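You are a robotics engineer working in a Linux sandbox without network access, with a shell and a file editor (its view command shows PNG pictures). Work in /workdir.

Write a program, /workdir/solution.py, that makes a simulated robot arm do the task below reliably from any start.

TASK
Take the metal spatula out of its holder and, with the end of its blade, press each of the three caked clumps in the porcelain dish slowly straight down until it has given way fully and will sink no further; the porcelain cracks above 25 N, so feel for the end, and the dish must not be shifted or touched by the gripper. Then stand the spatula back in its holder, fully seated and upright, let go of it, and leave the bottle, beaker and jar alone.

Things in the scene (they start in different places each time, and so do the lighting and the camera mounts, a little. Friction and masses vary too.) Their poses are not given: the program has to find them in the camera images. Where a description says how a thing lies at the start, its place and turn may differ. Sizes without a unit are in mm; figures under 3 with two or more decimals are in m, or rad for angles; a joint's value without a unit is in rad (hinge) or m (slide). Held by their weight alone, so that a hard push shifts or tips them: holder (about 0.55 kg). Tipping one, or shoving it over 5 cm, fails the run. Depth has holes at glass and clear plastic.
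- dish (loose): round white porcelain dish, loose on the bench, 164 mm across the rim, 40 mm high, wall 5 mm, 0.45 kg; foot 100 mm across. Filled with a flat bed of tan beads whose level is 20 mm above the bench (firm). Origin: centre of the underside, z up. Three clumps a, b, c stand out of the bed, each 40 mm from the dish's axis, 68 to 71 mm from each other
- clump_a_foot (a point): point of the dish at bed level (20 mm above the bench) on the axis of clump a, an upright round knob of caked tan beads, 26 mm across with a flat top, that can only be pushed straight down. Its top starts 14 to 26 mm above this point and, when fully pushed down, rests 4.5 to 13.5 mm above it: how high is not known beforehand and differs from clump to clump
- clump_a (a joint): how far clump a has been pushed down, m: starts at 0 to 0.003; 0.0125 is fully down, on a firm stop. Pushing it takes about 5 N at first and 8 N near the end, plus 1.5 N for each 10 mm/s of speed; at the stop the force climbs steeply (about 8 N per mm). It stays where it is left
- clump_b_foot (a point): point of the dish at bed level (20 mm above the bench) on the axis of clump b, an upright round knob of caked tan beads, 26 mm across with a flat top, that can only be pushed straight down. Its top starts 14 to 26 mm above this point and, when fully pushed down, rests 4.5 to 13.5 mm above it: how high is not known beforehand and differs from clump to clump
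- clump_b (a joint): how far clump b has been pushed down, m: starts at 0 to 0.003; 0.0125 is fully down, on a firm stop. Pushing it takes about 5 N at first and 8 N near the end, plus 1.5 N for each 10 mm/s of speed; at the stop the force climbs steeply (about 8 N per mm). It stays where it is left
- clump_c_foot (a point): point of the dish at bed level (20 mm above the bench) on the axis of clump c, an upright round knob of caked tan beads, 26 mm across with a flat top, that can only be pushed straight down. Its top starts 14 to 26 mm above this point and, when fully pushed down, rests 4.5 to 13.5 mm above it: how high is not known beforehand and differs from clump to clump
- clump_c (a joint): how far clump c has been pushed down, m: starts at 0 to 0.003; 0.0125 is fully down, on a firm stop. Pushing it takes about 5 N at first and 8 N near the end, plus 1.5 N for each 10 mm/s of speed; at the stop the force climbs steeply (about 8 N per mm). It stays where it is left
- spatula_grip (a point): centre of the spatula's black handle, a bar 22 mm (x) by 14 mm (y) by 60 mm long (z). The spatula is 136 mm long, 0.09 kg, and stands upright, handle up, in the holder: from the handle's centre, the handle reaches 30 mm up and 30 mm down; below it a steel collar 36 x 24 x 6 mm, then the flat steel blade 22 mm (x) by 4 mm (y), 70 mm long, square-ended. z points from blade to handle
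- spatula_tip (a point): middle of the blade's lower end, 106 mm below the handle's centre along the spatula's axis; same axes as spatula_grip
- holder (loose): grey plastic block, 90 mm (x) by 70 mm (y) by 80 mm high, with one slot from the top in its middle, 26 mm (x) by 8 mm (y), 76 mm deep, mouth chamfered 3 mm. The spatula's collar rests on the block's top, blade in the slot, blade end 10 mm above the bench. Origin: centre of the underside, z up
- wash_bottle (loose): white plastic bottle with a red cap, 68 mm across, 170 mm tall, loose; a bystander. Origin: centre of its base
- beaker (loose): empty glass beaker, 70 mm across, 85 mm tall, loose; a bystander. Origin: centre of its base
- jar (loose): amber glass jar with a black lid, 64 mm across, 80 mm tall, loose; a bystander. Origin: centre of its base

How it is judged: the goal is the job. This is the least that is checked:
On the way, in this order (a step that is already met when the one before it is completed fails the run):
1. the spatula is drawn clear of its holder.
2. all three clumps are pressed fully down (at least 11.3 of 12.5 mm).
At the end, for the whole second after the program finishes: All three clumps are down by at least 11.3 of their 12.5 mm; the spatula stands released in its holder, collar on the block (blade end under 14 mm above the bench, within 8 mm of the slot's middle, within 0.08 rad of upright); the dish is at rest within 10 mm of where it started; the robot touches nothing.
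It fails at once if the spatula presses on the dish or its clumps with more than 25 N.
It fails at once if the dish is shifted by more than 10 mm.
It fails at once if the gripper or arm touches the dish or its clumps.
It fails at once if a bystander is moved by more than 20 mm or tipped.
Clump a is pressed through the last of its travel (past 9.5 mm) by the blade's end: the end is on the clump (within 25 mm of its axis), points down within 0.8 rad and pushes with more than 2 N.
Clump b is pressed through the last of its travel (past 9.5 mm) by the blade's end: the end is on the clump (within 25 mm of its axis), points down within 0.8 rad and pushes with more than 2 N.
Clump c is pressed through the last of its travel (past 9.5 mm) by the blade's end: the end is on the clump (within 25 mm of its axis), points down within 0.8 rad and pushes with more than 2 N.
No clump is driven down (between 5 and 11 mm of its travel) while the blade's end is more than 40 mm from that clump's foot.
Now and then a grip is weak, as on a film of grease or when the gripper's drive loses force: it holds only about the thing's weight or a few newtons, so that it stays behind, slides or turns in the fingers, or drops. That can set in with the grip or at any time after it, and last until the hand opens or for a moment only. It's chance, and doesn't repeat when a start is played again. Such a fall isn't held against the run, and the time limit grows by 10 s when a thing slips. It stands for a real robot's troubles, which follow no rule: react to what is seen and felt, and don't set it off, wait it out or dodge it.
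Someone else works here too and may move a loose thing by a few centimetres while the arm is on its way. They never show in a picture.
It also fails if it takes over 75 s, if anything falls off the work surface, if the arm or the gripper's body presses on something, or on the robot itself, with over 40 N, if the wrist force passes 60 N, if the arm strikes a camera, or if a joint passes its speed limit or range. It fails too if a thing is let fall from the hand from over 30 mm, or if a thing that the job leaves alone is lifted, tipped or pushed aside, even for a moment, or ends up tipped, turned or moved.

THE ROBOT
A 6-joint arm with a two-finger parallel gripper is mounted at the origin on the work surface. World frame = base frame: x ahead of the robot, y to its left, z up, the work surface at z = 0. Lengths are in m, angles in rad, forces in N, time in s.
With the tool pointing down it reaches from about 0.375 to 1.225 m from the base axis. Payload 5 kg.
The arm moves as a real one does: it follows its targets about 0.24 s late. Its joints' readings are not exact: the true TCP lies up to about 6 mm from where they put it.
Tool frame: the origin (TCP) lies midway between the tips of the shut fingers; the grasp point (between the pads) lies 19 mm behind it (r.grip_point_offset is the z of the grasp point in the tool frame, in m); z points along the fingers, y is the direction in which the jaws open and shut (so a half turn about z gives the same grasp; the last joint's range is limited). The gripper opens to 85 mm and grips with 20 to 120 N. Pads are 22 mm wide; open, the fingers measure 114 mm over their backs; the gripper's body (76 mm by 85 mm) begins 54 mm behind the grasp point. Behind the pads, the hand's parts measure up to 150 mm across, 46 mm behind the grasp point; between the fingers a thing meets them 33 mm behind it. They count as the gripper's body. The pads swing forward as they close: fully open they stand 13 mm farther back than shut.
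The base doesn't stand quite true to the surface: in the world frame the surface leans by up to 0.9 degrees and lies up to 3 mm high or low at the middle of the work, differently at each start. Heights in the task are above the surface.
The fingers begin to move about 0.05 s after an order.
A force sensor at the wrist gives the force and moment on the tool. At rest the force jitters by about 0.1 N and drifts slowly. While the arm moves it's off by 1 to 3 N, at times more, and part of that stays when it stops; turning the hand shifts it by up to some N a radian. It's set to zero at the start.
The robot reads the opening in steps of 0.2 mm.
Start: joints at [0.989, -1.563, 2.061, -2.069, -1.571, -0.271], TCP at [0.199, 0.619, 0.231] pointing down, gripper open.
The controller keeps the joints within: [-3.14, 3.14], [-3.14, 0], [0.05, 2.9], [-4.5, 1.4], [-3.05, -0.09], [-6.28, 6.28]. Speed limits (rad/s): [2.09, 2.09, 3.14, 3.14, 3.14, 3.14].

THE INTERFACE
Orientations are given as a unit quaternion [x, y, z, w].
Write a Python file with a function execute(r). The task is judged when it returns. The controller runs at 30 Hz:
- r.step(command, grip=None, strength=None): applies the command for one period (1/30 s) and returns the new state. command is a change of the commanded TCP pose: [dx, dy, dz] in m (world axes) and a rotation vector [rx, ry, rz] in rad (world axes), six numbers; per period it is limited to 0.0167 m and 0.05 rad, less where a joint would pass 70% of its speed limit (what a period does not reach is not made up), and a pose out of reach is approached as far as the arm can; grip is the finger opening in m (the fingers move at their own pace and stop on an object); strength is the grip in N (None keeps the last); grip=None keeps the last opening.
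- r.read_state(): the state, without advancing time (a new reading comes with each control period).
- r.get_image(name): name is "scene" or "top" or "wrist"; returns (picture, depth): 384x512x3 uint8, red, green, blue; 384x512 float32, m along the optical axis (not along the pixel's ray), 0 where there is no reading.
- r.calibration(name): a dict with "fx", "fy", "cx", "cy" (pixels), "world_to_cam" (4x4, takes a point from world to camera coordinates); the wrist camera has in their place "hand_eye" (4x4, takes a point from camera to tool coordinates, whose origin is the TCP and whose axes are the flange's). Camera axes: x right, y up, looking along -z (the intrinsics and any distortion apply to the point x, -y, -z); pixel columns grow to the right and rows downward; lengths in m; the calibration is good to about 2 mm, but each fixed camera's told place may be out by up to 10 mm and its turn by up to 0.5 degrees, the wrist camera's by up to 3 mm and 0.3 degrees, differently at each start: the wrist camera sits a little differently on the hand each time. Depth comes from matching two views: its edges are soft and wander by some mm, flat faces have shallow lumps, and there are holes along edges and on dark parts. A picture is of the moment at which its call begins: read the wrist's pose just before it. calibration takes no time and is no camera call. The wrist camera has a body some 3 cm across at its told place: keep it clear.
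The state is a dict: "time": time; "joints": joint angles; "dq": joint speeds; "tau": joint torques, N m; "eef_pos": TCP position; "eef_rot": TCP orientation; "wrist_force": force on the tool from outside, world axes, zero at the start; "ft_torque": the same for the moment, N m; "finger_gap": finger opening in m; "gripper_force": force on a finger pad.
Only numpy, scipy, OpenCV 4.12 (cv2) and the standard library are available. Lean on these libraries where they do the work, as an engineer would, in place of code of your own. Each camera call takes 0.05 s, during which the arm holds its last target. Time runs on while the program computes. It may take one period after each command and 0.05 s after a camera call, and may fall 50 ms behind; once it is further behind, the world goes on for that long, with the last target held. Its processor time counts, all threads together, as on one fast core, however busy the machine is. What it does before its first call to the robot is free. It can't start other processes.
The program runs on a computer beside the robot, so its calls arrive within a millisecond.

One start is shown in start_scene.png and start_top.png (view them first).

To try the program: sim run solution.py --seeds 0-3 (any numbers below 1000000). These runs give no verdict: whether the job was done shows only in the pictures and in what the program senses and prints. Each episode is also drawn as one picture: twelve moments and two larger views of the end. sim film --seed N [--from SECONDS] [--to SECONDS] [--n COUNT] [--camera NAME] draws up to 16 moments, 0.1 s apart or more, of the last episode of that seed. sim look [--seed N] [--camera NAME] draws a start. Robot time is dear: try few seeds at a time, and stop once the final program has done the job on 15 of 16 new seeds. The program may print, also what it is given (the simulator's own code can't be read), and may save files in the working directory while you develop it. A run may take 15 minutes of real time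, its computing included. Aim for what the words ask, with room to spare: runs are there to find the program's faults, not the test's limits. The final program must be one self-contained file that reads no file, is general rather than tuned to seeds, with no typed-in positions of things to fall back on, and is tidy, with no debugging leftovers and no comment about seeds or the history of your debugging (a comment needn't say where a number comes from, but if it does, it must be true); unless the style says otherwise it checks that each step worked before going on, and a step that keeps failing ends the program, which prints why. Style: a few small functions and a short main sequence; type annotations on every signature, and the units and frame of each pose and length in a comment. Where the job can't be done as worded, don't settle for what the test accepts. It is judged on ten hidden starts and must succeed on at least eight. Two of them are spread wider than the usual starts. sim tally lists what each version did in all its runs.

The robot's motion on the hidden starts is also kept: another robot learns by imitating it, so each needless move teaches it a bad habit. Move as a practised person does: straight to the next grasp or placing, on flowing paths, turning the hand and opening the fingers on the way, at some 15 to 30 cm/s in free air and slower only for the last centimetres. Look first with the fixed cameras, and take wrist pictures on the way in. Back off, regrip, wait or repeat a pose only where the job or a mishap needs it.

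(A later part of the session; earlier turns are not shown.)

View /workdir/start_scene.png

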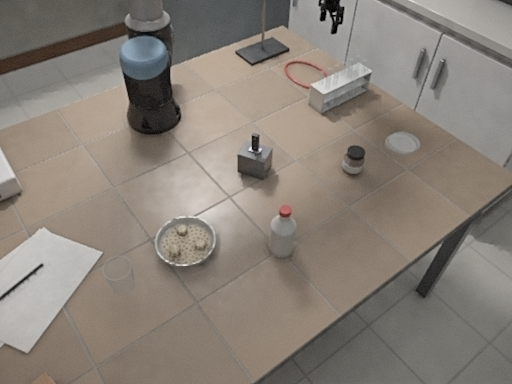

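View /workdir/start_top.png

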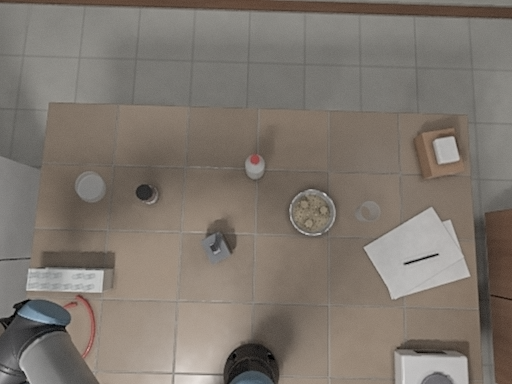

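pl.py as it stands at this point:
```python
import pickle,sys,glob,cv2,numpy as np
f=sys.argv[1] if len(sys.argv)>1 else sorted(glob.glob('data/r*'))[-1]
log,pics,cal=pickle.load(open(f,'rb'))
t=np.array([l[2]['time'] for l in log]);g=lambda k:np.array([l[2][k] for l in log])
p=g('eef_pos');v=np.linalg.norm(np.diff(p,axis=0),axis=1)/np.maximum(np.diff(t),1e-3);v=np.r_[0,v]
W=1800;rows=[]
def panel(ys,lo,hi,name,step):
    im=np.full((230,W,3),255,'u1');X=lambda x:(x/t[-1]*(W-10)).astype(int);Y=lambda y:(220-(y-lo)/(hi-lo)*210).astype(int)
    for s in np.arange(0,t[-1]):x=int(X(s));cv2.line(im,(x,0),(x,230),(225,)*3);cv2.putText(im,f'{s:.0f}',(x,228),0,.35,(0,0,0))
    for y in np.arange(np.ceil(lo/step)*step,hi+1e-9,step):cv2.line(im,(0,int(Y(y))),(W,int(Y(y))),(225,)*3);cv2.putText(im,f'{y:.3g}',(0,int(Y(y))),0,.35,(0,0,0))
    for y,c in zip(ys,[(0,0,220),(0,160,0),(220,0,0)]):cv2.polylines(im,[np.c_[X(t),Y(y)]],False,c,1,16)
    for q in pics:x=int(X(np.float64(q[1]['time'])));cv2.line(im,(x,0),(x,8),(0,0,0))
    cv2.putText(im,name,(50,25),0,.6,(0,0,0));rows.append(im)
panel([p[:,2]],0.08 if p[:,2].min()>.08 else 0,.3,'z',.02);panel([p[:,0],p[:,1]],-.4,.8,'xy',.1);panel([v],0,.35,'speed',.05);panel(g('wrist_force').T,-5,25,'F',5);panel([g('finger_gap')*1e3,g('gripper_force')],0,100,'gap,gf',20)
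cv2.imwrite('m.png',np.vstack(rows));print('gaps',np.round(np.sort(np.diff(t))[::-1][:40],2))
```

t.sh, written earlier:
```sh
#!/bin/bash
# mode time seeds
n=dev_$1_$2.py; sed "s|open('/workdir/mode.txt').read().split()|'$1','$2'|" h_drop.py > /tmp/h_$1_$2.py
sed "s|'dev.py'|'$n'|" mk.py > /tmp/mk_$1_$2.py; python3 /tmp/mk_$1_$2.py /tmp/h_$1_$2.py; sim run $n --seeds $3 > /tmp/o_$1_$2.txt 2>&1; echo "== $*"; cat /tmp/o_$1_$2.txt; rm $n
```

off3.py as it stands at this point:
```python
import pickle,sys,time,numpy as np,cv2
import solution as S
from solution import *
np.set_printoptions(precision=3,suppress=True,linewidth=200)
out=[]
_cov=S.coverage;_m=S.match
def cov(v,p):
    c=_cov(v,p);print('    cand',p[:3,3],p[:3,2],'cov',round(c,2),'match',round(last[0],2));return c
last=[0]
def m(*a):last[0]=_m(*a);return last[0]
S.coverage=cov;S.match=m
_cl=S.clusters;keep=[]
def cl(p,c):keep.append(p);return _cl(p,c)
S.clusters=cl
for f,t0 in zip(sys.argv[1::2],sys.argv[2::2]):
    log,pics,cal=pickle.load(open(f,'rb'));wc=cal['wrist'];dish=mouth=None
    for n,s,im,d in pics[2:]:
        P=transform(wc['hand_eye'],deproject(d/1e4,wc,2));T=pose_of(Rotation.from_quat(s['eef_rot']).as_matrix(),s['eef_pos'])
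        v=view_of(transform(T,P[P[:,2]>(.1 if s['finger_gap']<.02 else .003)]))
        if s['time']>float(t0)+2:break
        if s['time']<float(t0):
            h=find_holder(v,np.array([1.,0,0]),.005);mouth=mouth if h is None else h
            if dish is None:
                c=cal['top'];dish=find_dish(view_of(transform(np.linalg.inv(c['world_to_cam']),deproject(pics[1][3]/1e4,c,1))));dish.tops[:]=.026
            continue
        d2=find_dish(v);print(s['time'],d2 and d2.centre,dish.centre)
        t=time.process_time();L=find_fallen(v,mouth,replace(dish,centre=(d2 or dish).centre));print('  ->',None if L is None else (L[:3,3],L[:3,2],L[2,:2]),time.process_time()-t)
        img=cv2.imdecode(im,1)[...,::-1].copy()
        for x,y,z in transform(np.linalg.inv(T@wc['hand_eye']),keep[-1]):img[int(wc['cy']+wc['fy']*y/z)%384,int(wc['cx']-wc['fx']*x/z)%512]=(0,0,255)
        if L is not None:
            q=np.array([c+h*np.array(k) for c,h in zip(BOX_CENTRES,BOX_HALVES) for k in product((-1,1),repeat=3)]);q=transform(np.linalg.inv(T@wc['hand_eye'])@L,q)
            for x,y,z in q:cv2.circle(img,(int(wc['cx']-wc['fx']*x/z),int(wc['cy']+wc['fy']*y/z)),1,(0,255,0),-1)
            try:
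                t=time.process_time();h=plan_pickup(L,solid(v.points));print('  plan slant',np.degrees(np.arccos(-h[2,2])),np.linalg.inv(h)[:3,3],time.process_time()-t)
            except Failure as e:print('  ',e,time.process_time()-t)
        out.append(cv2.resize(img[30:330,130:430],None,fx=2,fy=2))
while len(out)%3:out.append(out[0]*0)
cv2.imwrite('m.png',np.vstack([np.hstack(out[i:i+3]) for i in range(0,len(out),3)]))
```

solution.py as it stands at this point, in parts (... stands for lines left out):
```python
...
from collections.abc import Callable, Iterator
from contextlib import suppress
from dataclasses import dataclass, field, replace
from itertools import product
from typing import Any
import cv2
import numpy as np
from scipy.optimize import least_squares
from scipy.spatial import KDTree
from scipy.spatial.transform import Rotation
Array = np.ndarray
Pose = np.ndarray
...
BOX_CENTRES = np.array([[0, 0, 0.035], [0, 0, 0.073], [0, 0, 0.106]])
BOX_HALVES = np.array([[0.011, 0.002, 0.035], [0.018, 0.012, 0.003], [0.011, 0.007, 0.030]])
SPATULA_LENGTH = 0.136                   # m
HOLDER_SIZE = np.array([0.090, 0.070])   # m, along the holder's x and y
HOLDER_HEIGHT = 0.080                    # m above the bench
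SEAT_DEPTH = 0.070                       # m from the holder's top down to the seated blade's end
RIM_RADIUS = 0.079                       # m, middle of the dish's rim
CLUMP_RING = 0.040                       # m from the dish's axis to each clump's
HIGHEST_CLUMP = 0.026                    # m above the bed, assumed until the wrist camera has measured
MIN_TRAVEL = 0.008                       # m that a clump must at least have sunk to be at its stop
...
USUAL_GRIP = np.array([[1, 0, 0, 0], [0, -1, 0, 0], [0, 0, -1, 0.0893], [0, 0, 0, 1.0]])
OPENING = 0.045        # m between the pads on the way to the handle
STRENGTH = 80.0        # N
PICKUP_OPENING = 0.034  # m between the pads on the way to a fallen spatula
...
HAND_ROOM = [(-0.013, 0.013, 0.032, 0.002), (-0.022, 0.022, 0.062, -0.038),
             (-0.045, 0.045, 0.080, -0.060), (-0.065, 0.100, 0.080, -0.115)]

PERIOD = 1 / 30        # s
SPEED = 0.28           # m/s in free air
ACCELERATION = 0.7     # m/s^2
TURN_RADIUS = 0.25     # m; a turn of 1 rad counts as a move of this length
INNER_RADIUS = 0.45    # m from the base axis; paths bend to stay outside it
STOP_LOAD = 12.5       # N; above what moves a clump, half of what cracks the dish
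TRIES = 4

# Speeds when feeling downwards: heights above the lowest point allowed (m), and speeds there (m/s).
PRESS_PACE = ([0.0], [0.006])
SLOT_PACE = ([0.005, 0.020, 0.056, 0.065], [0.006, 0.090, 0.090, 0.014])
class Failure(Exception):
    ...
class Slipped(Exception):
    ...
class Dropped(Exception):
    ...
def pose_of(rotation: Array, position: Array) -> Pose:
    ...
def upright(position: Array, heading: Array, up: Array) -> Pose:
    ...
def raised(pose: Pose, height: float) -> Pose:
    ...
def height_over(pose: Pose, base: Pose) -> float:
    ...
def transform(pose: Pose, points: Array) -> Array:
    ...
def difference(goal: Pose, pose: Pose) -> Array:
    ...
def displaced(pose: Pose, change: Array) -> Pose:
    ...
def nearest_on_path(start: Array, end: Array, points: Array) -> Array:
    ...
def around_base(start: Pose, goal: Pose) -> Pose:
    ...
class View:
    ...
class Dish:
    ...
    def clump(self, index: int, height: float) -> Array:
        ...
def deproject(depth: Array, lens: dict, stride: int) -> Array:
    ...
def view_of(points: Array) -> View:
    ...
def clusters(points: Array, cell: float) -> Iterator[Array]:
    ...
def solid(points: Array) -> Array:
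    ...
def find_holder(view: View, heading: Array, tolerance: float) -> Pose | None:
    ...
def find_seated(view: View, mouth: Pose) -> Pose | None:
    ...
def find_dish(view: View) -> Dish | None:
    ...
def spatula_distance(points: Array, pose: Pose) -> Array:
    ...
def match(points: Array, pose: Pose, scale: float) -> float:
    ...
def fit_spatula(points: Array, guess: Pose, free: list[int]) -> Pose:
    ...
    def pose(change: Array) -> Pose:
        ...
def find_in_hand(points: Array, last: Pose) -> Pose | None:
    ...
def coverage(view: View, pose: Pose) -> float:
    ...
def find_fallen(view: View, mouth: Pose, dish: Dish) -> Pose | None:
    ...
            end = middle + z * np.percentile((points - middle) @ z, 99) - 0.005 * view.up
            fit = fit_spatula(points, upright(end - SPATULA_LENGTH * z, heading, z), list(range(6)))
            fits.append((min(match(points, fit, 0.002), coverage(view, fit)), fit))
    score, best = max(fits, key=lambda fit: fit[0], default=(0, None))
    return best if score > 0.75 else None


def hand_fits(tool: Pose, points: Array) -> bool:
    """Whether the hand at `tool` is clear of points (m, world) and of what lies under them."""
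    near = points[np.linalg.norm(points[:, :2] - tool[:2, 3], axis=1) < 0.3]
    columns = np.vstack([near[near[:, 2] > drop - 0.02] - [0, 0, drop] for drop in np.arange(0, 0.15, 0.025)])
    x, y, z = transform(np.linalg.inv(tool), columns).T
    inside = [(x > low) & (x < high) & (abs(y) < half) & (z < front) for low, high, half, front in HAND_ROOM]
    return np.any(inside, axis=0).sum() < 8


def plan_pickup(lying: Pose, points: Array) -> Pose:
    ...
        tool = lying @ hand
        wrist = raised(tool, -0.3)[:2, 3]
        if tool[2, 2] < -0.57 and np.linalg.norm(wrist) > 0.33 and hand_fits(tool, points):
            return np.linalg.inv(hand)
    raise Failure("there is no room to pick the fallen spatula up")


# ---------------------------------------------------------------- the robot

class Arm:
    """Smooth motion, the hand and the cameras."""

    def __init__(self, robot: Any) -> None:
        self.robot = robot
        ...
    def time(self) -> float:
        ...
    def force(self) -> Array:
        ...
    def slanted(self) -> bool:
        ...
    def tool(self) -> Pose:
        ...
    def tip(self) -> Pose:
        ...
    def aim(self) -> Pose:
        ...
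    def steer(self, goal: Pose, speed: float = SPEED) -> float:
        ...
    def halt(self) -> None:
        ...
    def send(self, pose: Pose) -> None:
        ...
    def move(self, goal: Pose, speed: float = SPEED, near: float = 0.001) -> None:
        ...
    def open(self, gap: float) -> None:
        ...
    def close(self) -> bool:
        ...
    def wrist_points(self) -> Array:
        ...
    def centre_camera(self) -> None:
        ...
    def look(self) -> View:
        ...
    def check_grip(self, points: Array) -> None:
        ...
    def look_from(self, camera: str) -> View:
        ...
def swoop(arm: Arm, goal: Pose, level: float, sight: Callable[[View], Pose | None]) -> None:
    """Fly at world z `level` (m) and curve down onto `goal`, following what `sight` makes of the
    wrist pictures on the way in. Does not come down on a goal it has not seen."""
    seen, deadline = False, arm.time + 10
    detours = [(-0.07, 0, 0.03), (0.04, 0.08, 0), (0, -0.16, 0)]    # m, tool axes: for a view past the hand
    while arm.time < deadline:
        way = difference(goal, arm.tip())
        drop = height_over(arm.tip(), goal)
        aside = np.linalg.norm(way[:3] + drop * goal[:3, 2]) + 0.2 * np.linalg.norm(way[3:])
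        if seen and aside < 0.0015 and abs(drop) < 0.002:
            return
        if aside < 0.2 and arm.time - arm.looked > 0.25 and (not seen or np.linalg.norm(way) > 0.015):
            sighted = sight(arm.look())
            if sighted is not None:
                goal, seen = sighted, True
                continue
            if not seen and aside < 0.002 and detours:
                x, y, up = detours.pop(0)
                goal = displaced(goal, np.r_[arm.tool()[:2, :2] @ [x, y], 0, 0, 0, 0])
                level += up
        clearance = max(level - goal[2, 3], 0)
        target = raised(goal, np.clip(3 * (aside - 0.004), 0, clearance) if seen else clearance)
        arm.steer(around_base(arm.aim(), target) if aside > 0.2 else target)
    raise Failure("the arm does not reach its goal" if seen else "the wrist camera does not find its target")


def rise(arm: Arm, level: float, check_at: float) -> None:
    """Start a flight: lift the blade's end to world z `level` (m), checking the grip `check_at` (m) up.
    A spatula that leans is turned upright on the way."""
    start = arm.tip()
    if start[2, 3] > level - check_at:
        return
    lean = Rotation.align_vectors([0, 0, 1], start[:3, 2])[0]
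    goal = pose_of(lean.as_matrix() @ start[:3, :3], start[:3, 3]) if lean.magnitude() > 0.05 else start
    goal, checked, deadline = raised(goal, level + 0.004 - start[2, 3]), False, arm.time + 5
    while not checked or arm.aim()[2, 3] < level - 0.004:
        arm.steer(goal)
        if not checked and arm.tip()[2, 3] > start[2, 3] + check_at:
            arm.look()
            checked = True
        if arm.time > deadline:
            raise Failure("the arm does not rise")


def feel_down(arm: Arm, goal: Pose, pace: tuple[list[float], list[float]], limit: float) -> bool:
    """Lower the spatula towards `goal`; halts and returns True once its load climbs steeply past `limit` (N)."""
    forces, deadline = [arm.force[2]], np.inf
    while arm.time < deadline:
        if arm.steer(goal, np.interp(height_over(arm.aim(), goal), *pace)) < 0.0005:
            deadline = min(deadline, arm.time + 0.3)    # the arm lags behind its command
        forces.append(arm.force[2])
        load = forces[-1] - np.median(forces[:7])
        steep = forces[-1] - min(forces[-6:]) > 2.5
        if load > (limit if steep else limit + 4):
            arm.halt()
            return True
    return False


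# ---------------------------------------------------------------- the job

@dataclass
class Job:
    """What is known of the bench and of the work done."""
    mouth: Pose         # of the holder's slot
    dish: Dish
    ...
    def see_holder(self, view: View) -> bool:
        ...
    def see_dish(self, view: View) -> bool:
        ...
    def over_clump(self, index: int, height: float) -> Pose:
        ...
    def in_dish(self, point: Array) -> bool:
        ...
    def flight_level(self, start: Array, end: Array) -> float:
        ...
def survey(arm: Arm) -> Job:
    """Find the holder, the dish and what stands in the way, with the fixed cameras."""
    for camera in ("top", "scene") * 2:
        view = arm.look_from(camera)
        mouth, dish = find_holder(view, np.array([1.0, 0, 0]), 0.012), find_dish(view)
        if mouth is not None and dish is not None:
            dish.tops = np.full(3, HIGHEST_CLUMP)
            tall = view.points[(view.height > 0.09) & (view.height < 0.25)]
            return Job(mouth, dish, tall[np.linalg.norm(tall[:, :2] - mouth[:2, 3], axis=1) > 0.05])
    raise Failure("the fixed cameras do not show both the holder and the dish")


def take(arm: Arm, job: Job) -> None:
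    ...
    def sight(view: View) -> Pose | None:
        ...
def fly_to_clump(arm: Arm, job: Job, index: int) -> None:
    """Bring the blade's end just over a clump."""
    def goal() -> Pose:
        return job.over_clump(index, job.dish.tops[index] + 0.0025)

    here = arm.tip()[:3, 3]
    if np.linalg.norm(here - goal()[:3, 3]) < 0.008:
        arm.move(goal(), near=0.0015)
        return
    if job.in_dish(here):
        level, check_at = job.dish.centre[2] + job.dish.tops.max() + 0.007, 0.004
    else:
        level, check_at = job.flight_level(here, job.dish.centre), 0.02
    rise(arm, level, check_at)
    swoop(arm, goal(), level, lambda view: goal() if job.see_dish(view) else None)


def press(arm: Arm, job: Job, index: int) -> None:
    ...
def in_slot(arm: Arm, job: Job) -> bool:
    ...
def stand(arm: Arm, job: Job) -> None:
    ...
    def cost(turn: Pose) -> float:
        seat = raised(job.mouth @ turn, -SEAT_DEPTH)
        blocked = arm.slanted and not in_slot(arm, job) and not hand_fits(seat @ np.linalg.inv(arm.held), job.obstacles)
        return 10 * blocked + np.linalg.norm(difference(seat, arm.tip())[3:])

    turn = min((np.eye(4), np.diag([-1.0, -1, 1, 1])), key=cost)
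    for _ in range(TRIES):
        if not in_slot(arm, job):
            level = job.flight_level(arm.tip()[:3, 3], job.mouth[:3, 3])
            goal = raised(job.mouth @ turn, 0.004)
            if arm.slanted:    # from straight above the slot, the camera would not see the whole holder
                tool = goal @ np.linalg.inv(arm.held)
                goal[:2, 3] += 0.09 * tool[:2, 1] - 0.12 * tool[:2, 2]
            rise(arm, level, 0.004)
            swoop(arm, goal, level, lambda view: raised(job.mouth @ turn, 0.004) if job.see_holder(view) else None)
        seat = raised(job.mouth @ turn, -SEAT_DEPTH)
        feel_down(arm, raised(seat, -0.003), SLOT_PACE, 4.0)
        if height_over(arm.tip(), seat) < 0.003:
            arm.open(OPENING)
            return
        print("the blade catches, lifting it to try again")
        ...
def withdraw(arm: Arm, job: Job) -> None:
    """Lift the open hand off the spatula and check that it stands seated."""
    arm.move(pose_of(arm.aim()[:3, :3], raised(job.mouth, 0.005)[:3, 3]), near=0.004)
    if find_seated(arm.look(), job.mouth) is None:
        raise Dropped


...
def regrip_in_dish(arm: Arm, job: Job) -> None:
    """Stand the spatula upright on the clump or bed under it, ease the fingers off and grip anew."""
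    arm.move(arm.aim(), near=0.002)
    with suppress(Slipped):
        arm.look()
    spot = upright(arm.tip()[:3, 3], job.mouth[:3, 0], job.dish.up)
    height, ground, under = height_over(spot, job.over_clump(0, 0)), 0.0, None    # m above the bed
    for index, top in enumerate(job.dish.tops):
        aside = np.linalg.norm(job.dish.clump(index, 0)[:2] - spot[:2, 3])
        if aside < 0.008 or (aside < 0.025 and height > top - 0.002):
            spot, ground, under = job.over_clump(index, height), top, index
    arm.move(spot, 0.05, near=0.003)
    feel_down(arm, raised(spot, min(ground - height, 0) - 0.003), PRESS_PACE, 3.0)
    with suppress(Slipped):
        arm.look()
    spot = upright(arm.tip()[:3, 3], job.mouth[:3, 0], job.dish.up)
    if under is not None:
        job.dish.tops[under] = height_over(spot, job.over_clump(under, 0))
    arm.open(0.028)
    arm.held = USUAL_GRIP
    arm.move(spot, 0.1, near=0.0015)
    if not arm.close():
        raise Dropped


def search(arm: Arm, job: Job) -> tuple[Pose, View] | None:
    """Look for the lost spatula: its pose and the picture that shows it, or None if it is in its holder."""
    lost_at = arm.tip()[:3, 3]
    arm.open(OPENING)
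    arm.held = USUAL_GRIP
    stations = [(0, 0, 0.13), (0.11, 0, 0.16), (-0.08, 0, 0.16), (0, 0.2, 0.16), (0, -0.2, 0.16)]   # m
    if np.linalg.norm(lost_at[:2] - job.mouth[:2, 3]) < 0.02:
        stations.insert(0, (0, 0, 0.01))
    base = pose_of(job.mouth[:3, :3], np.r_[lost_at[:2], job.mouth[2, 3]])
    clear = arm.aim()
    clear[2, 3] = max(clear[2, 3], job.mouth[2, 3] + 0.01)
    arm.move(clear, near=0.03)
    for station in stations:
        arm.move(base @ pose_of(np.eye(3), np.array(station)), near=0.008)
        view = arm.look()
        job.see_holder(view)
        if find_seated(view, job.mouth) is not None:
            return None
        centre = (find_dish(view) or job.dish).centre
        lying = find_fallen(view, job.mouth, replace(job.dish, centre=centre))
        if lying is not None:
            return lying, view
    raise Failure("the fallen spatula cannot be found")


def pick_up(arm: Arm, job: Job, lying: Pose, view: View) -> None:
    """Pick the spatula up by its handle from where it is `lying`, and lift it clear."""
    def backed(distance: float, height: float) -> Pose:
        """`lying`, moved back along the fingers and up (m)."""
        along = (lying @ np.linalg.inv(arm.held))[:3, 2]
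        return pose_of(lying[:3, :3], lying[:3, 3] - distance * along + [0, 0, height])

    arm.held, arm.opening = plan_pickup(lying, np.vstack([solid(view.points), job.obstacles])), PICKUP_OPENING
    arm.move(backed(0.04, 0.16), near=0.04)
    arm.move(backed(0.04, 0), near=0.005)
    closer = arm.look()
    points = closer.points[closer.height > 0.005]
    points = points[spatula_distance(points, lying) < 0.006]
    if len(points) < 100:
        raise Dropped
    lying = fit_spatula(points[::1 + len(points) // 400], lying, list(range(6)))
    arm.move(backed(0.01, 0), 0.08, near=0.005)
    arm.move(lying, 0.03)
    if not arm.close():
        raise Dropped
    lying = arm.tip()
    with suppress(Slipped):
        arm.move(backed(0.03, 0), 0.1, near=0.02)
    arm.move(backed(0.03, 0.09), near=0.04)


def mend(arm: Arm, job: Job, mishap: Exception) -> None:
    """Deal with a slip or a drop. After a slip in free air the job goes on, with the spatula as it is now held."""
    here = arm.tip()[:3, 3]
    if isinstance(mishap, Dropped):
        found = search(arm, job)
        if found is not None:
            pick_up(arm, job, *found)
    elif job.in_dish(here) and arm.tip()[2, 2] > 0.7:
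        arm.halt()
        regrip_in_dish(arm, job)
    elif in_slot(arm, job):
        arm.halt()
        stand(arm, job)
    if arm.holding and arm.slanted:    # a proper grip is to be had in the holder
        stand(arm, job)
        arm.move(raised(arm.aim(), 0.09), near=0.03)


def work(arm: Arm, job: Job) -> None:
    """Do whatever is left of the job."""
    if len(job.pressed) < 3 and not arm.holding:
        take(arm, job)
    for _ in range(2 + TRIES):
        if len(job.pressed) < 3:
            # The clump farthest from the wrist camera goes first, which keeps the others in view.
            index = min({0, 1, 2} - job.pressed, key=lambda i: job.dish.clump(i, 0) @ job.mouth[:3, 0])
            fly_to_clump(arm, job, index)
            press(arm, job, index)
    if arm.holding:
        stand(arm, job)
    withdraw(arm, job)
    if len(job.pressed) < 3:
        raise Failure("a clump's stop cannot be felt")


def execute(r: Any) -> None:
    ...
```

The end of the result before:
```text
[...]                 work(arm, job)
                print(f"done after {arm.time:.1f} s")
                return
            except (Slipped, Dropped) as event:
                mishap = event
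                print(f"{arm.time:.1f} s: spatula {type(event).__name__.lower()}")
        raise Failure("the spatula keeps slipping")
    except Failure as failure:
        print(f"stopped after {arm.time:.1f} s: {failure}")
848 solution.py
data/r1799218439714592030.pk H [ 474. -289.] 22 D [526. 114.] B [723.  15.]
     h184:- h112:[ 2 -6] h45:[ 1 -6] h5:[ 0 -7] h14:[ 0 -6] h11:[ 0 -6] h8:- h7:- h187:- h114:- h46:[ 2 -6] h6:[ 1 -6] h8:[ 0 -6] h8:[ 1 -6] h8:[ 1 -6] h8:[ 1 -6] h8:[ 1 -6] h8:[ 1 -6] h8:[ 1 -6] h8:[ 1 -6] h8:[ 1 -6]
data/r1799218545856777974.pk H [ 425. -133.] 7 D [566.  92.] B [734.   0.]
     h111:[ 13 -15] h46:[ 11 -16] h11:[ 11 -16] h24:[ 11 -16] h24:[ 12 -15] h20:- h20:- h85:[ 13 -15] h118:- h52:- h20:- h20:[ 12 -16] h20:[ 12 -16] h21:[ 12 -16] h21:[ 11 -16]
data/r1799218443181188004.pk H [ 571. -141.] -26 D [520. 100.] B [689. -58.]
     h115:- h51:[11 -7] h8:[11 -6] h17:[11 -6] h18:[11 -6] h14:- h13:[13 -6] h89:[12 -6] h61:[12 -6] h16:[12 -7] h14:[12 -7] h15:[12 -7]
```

```bash
cd /workdir; python3 - <<'E'
s=open('solution.py').read()
def rep(a,b):
    global s
    assert s.count(a)==1,(s.count(a),a)
    s=s.replace(a,b)
def between(a,b,new):
    global s
    i=s.index(a);j=s.index(b,i);s=s[:i]+new+s[j:]
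rep("job.dish.centre), 0.02","job.dish.centre), 0.012")
rep("INNER_RADIUS = 0.45","INNER_RADIUS = 0.43")
rep('''        print("the blade catches''','''        arm.look()
        print("the blade catches''')
rep('''    arm.move(pose_of(arm.aim()[:3, :3], raised(job.mouth, 0.005)[:3, 3]), near=0.004)
''','''    arm.move(raised(arm.aim(), max(0.005 - height_over(arm.aim(), job.mouth), 0)), near=0.004)
''')
rep('''        arm.move(raised(arm.aim(), 0.09), near=0.03)
''','''        withdraw(arm, job)
''')
rep('''    arm.open(0.028)
    arm.held = USUAL_GRIP
    arm.move(spot, 0.1, near=0.0015)
    if not arm.close():
        raise Dropped
''','''    for _ in range(2):
        arm.open(0.028)
        arm.held = USUAL_GRIP
        arm.move(spot, 0.1, near=0.0015)
        if arm.close():
            return
    raise Dropped
''')
rep('''    with suppress(Slipped):
        arm.move(backed(0.03, 0), 0.1, near=0.02)
    arm.move(backed(0.03, 0.09), near=0.04)
''','''    try:
        arm.move(backed(0.03, 0), 0.1, near=0.02)
        arm.look()
    except Slipped:    # let go while it is still low, and start again
        arm.halt()
        arm.move(lying, 0.1, near=0.01)
        raise Dropped from None
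    arm.move(backed(0.03, 0.09), near=0.04)
''')
rep("arm.move(lying, 0.1, near=0.01)\n        raise","arm.move(grasp @ arm.held, 0.1, near=0.004)\n        raise")
rep("    lying = arm.tip()\n    try:","    lying, grasp = arm.tip(), arm.tool()\n    try:")
open('solution.py','w').write(s)
E
cat >> h_drop.py <<'E'
if MODE=='grease':
    _step=Proxy.step
    def _fake(p,st):
        if hasattr(p,'tg') and not hasattr(p,'over') and st['finger_gap']>.01: st=dict(st);st['gripper_force']=78.
        return st
    Proxy.step=lambda p,*a,**k:_fake(p,_step(p,*a,**k))
    Proxy.read_state=lambda p:_fake(p,p.r.read_state())
    _H=HOOK
    def HOOK(p,c,grip,strength):
        c,g,s=_H(p,c,grip,strength)
        if g==0.0146 and p.log[-1][2]['eef_pos'][2]>p.__dict__.setdefault('z0',p.log[-1][2]['eef_pos'][2])+.047: g=0.
        return c,g,s
if MODE=='moved':
    HOOK=None;_sv=survey
    def survey(arm):
        j=_sv(arm);j.mouth[:2,3]+=[.035,.03];j.dish.centre[:2]+=[.04,-.025];j.dish.phase+=.3;return j
    _st=stand
    def stand(arm,job):
        job.mouth[:2,3]+=[.04,.015];_st(arm,job)
E
./t.sh grease 0.05 20 & sleep 1; ./t.sh moved 0 21 & sleep 1;  ./t.sh drop 1.5 11 & sleep 1; ./t.sh grease 5.5 22; wait
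```

```text
== drop 1.5 11
seed 11: ran (10.02 s, 0.13 s of it while the program computed)
  peaks (forces smoothed over 0.04 s; joint_speed as a share of its limit): {'wrist_N': 4.79, 'joint_speed': 0.27}
  printed:
    7.0 s: spatula slipped
    7.1 s: spatula dropped
    stopped after 8.5 s: there is no room to pick the fallen spatula up
    data/r1799219892067405270.pk
seed 11 drawn, picture: /workdir/pics/film_24_11.png
1 run
== moved 0 21
seed 21: ran (28.6 s)
  peaks (forces smoothed over 0.04 s; joint_speed as a share of its limit): {'wrist_N': 14.67, 'joint_speed': 0.25}
  printed:
    clump 1: stop felt 14.2 mm down, 7.1 mm above the bed
    clump 2: stop felt 13.7 mm down, 5.7 mm above the bed
    clump 0: stop felt 14.6 mm down, 8.8 mm above the bed
    done after 27.2 s
    data/r1799219953325474525.pk
seed 21 drawn, picture: /workdir/pics/film_23_21.png
1 run
== grease 0.05 20
seed 20: ran (31.98 s)
  peaks (forces smoothed over 0.04 s; joint_speed as a share of its limit): {'wrist_N': 14.02, 'joint_speed': 0.25}
  printed:
    4.3 s: spatula slipped
    clump 2: stop felt 15.1 mm down, 5.3 mm above the bed
    clump 1: stop felt 13.0 mm down, 7.5 mm above the bed
    clump 0: stop felt 12.6 mm down, 4.4 mm above the bed
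    done after 30.6 s
    data/r1799219956076195353.pk
seed 20 drawn, picture: /workdir/pics/film_22_20.png
1 run
== grease 5.5 22
seed 22: ran (32.83 s)
  peaks (forces smoothed over 0.04 s; joint_speed as a share of its limit): {'wrist_N': 14.52, 'joint_speed': 0.27}
  printed:
    12.3 s: spatula slipped
    clump 2: stop felt 13.0 mm down, 6.2 mm above the bed
    clump 0: stop felt 14.9 mm down, 5.2 mm above the bed
    clump 1: stop felt 12.9 mm down, 9.8 mm above the bed
    done after 31.5 s
    data/r1799219975019840961.pk
seed 22 drawn, picture: /workdir/pics/film_25_22.png
1 run
```

```bash
cd /workdir; OMP_NUM_THREADS=1 python3 off3.py data/r1799219892067405270.pk 8 | grep -v "cov 0.[0-5]"; cp m.png m2.png; python3 pl.py data/r1799219953325474525.pk >/dev/null
```

View /workdir/m2.png

View /workdir/m.png

```text
8.5333 [0.527 0.093 0.019] [0.52  0.099 0.023]
    cand [0.599 0.073 0.001] [ 0.517 -0.841  0.158] cov 0.96 match 0.88
  -> (array([0.599, 0.073, 0.001]), array([ 0.517, -0.841,  0.158]), array([0.016, 0.987])) 0.236476409
  plan slant 45.0 [ 0.    -0.004  0.102] 0.2469482059999999
```

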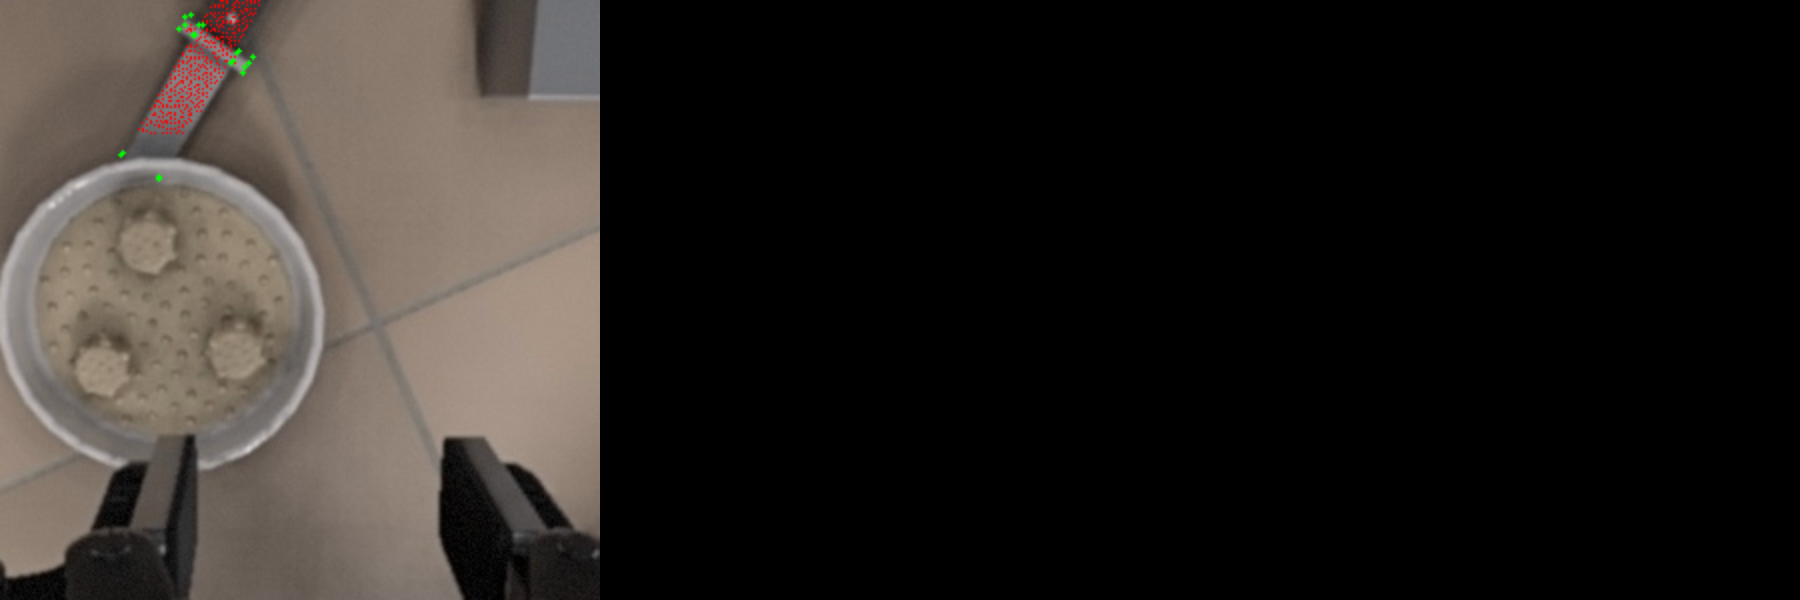

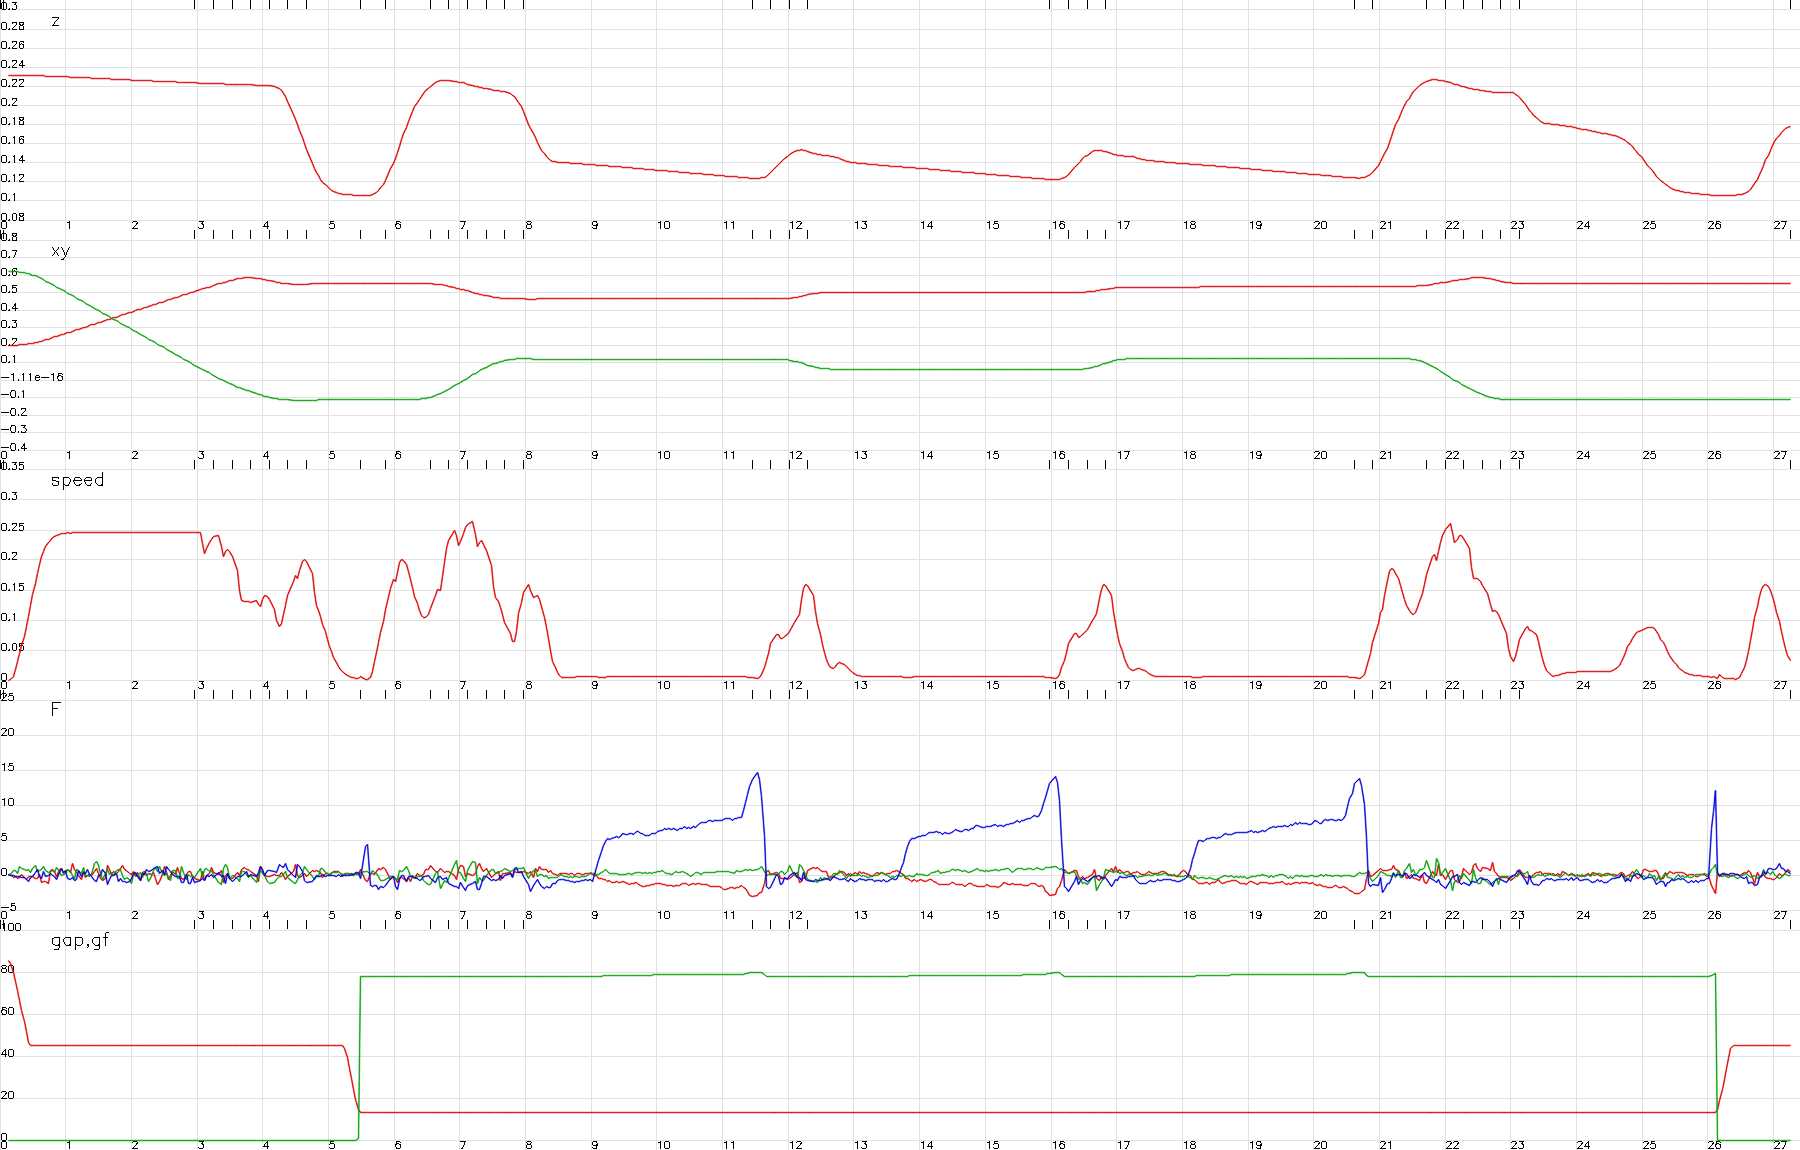

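```bash
cd /workdir; python3 - <<'E'
s=open('solution.py').read()
def rep(a,b):
    global s
    assert s.count(a)==1,(s.count(a),a)
    s=s.replace(a,b)
def between(a,b,new):
    global s
    i=s.index(a);j=s.index(b,i);s=s[:i]+new+s[j:]
between("def hand_fits","# ---------------------------------------------------------------- the robot",'''def filled(points: Array) -> Array:
    """Points (m, world), and more below each down to the bench: what lies under a surface counts as solid."""
    return np.vstack([points[points[:, 2] > drop - 0.01] - [0, 0, drop] for drop in np.arange(0, 0.2, 0.025)])


def hand_fits(tool: Pose, points: Array) -> bool:
    """Whether the hand at `tool` is clear of points (m, world)."""
    x, y, z = transform(np.linalg.inv(tool), points).T
    inside = [(x > low) & (x < high) & (abs(y) < half) & (z < front) for low, high, half, front in HAND_ROOM]
    return np.any(inside, axis=0).sum() < 8


def plan_pickup(lying: Pose, points: Array, slants: list[float], places: list[float]) -> Pose | None:
    """The first grip that has room on a spatula `lying` among points (m, world), as the spatula's pose in
    the tool frame. `slants`: rad between fingers and spatula; `places`: m from the blade's end."""
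    reach = np.linalg.norm(points[:, :2] - lying[:2, 3], axis=1) < np.where(points[:, 2] > 0.02, 0.4, 0.17)
    points = filled(points[reach & (spatula_distance(points, lying) > 0.008)])
    upper = int(abs(lying[2, 1]) > abs(lying[2, 0]))
    top, axis = np.copysign(1, lying[2, upper]) * np.eye(3)[upper], np.eye(3)[2]
    for slant, depth, place in product(slants, (0.012, 0.005, 0.001, -0.003), places):
        z = -np.cos(slant) * axis - np.sin(slant) * top
        hand = upright(place * axis + depth * z, top, z)    # spatula frame, the camera uppermost
        tool = lying @ hand
        wrist = raised(tool, -0.3)[:2, 3]
        if tool[2, 2] < -0.57 and np.linalg.norm(wrist) > 0.33 and hand_fits(tool, points):
            return np.linalg.inv(hand)
    return None


def open_bench(view: View, near: Array) -> Array:
    """A point (m, world) of bare bench within easy reach, with room about it and not far from `near`."""
    bench = view.points[abs(view.height) < 0.007]
    cells = ((bench[:, :2] - bench[:, :2].min(0)) / 0.015).astype(int)
    grid = np.zeros(cells.max(0) + 1, np.uint8)
    grid[tuple(cells.T)] = 1
    room = 0.015 * cv2.distanceTransform(grid, cv2.DIST_L2, 5)[tuple(cells.T)]
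    in_reach = abs(np.linalg.norm(bench[:, :2], axis=1) - 0.58) < 0.12
    return bench[np.argmax(in_reach + np.minimum(room, 0.13) - 0.1 * np.linalg.norm(bench - near, axis=1))]


''')
rep("not hand_fits(seat @ np.linalg.inv(arm.held), job.obstacles)\n        return 10 * blocked +","not hand_fits(seat @ np.linalg.inv(arm.held), job.obstacles)\n        return 10 * blocked +")
rep('''        blocked = arm.slanted and not in_slot(arm, job) and not hand_fits(seat @ np.linalg.inv(arm.held), job.obstacles)
''','''        tool = seat @ np.linalg.inv(arm.held)
        blocked = arm.slanted and not in_slot(arm, job) and not hand_fits(tool, filled(job.obstacles))
''')
rep('''    mouth: Pose         # of the holder's slot
''','''    overview: View      # from a fixed camera, at the start
    mouth: Pose         # of the holder's slot
''')
rep("return Job(mouth, dish,","return Job(view, mouth, dish,")
rep('''def pick_up(arm: Arm, job: Job, lying: Pose, view: View) -> None:
    """Pick the spatula up by its handle from where it is `lying`, and lift it clear."""''','''def pick_up(arm: Arm, lying: Pose, grip: Pose) -> None:
    """Pick the spatula up from where it is `lying`, to hold it at `grip` (tool frame), and lift it clear."""''')
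rep("plan_pickup(lying, np.vstack([solid(view.points), job.obstacles])), PICKUP_OPENING","grip, PICKUP_OPENING")
rep('''        arm.move(backed(0.03, 0), 0.1, near=0.02)
        arm.look()
''','''        arm.move(backed(0.03, 0), 0.1, near=0.02)
''')
rep("arm.move(grasp @ arm.held, 0.1, near=0.004)","arm.move(lying, 0.1, near=0.004)")
rep("lying, grasp = arm.tip(), arm.tool()","lying = arm.tip()")
rep("arm.move(backed(0.03, 0.09), near=0.04)","arm.move(backed(0.03, 0.16), near=0.03)")
rep('''def mend(''','''def lay_down(arm: Arm, job: Job) -> None:
    """Lay the spatula flat on open bench, across the arm's reach, its handle away from tall things."""
    spot, up = open_bench(job.overview, arm.tip()[:3, 3]), job.mouth[:3, 2]
    spot[2] -= (spot - job.mouth[:3, 3]) @ up + HOLDER_HEIGHT
    axis = np.cross(up, spot) / np.linalg.norm(spot)
    nearest = min(job.obstacles, key=lambda point: np.linalg.norm(point - spot), default=spot)
    axis *= np.copysign(1, axis @ (spot - nearest))
    goal = upright(spot - 0.07 * axis + 0.018 * up, np.sign(arm.tip()[2, 1]) * np.cross(up, axis), axis)
    arm.move(displaced(goal, np.r_[0.19 * up, 0, 0, 0]), near=0.03)
    arm.move(goal, near=0.002)
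    arm.open(PICKUP_OPENING)


def retrieve(arm: Arm, job: Job) -> None:
    """Get the lost spatula back into the hand, unless it has stayed in its holder. If there is no room for a
    grip from which it can be stood up, it is first moved to open bench by whatever part can be reached."""
    for _ in range(2):
        found = search(arm, job)
        if found is None:
            return
        lying, view = found
        points = np.vstack([solid(view.points), job.obstacles])
        grip = plan_pickup(lying, points, [0.05, 0.45, 0.8, 0.95, 1.15], [0.106, 0.122])
        if grip is not None:
            pick_up(arm, lying, grip)
            return
        grip = plan_pickup(lying, points, [1.45, 1.7, 2.0, 2.3, 1.15], [0.106, 0.122, 0.094, 0.052, 0.032, 0.012])
        if grip is None or abs(lying[2, 1]) < 0.7:
            break
        pick_up(arm, lying, grip)
        lay_down(arm, job)
    raise Failure("there is no room to pick the fallen spatula up")


def mend(''')
rep('''        found = search(arm, job)
        if found is not None:
            pick_up(arm, job, *found)
    elif''','''        retrieve(arm, job)
    elif''')
rep('''    lost_at = arm.tip()[:3, 3]
''','''    lost_at = raised(arm.tip(), 0.07)[:3, 3]
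''')
open('solution.py','w').write(s)
s=open('off3.py').read()
a=s.index("            try:");b=s.index("        out.append")
s=s[:a]+'''            c=cal['top'];ov=view_of(transform(np.linalg.inv(c['world_to_cam']),deproject(pics[1][3]/1e4,c,1)));ob=ov.points[(ov.height>.09)&(ov.height<.25)];ob=ob[np.linalg.norm(ob[:,:2]-mouth[:2,3],axis=1)>.05]
            print('  spot',open_bench(ov,L[:3,3]),'holder',mouth[:2,3])
            for A in(([0.05, 0.45, 0.8, 0.95, 1.15], [0.106, 0.122]),([1.45, 1.7, 2.0, 2.3, 1.15], [0.106, 0.122, 0.094, 0.052, 0.032, 0.012])):
                t=time.process_time();h=plan_pickup(L,np.vstack([solid(v.points),ob]),*A);print('  plan',None if h is None else (np.degrees(np.arccos(-h[2,2])),np.linalg.inv(h)[:3,3]),time.process_time()-t)
'''+s[b:]
open('off3.py','w').write(s)
E
OMP_NUM_THREADS=1 python3 off3.py data/r1799219892067405270.pk 8 data/r1799218936904599231.pk 7.5 data/r1799218977897836317.pk 8 data/r1799219314909199647.pk 7.5| grep -v "cand"
```

```text
8.5333 [0.527 0.093 0.019] [0.52  0.099 0.023]
  -> (array([0.599, 0.073, 0.001]), array([ 0.517, -0.841,  0.158]), array([0.016, 0.987])) 0.170766984
  spot [0.652 0.243 0.001] holder [ 0.584 -0.147]
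  plan None 0.1891856540000001
  plan (np.float64(83.07888029396936), array([ 0.   , -0.001,  0.052])) 0.14234810900000006
7.7667 [ 0.469 -0.093  0.028] [ 0.466 -0.077  0.021]
  -> (array([ 0.567, -0.028,  0.054]), array([-0.899, -0.408, -0.161]), array([ 0.04 , -0.986])) 0.19335172099999998
  spot [ 0.652 -0.159  0.004] holder [0.674 0.117]
  plan None 0.3135959480000001
  plan (np.float64(83.07888029396936), array([-0.   ,  0.012,  0.011])) 0.2967957889999999
8.5833 [0.529 0.095 0.021] [0.52  0.099 0.023]
  -> (array([0.577, 0.095, 0.022]), array([-0.974,  0.135,  0.184]), array([ 0.005, -0.983])) 0.19929869600000005
  spot [0.652 0.243 0.001] holder [ 0.584 -0.147]
  plan (np.float64(45.836623610465864), array([-0.   ,  0.009,  0.098])) 0.22357901799999969
  plan (np.float64(83.07888029396936), array([-0.   ,  0.012,  0.093])) 0.2206447939999996
9.5667 [0.529 0.094 0.022] [0.52  0.099 0.023]
  -> (array([0.577, 0.091, 0.02 ]), array([-0.971,  0.137,  0.195]), array([-0.015, -0.981])) 0.42107238299999983
  spot [0.652 0.243 0.001] holder [ 0.584 -0.147]
  plan (np.float64(45.836623610465864), array([-0.   ,  0.009,  0.098])) 0.20071704300000004
  plan (np.float64(83.07888029396936), array([-0.   ,  0.012,  0.093])) 0.11499566300000019
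7.85 [ 0.535 -0.239  0.028] [ 0.523 -0.217  0.02 ]
  -> (array([0.552, 0.032, 0.007]), array([ 0.331, -0.932,  0.148]), array([-0.005,  0.989])) 0.12018603300000041
  spot [0.553 0.032 0.004] holder [0.602 0.244]
  plan (np.float64(45.836623610465864), array([ 0.   , -0.004,  0.103])) 0.13932593399999949
  plan (np.float64(83.07888029396936), array([ 0.   , -0.012,  0.105])) 0.1366280790000003
```

```bash
cd /workdir; sed -i 's/\[0.106, 0.122, 0.094, 0.052/[0.106, 0.122, 0.052/; s/+ 0.018 \* up/+ 0.02 * up/' solution.py; ./t.sh drop 1.5 11,14 & sleep 1; ./t.sh drop 1.75 12; wait
```

```text
== drop 1.75 12
seed 12: ran (48.23 s, 0.16 s of it while the program computed)
  peaks (forces smoothed over 0.04 s; joint_speed as a share of its limit): {'wrist_N': 15.83, 'joint_speed': 0.56}
  printed:
    6.2 s: spatula slipped
    6.3 s: spatula dropped
    clump 2: stop felt 12.5 mm down, 9.6 mm above the bed
    clump 1: stop felt 14.7 mm down, 9.4 mm above the bed
    clump 0: stop felt 12.8 mm down, 7.0 mm above the bed
    done after 46.8 s
    data/r1799220235236292503.pk
seed 12 drawn, picture: /workdir/pics/film_28_12.png
1 run
== drop 1.5 11,14
seed 11: stopped at 75.00 s: out of time (75.0 s, 0.4 s of it while the program computed)
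  peaks (forces smoothed over 0.04 s; joint_speed as a share of its limit): {'wrist_N': 23.74, 'joint_speed': 0.42}
  printed:
    7.0 s: spatula slipped
    7.1 s: spatula dropped
    18.3 s: spatula dropped
    the blade catches, lifting it to try again
    clump 1: stop felt 13.7 mm down, 3.5 mm above the bed
    clump 2: stop felt 14.2 mm down, 8.5 mm above the bed
    data/r1799220341383836353.pk
seed 14: ran (50.48 s, 0.08 s of it while the program computed)
  peaks (forces smoothed over 0.04 s; joint_speed as a share of its limit): {'wrist_N': 15.34, 'joint_speed': 0.5}
  printed:
    5.7 s: spatula slipped
    6.4 s: spatula dropped
    the blade catches, lifting it to try again
    clump 2: stop felt 14.4 mm down, 0.8 mm above the bed
    clump 1: stop felt 13.2 mm down, 9.1 mm above the bed
    clump 0: stop felt 14.8 mm down, 2.0 mm above the bed
    done after 49.1 s
    data/r1799220244218897057.pk
seed 11 drawn, picture: /workdir/pics/film_27_11.png
seed 14 drawn, picture: /workdir/pics/film_27_14.png
2 run
```

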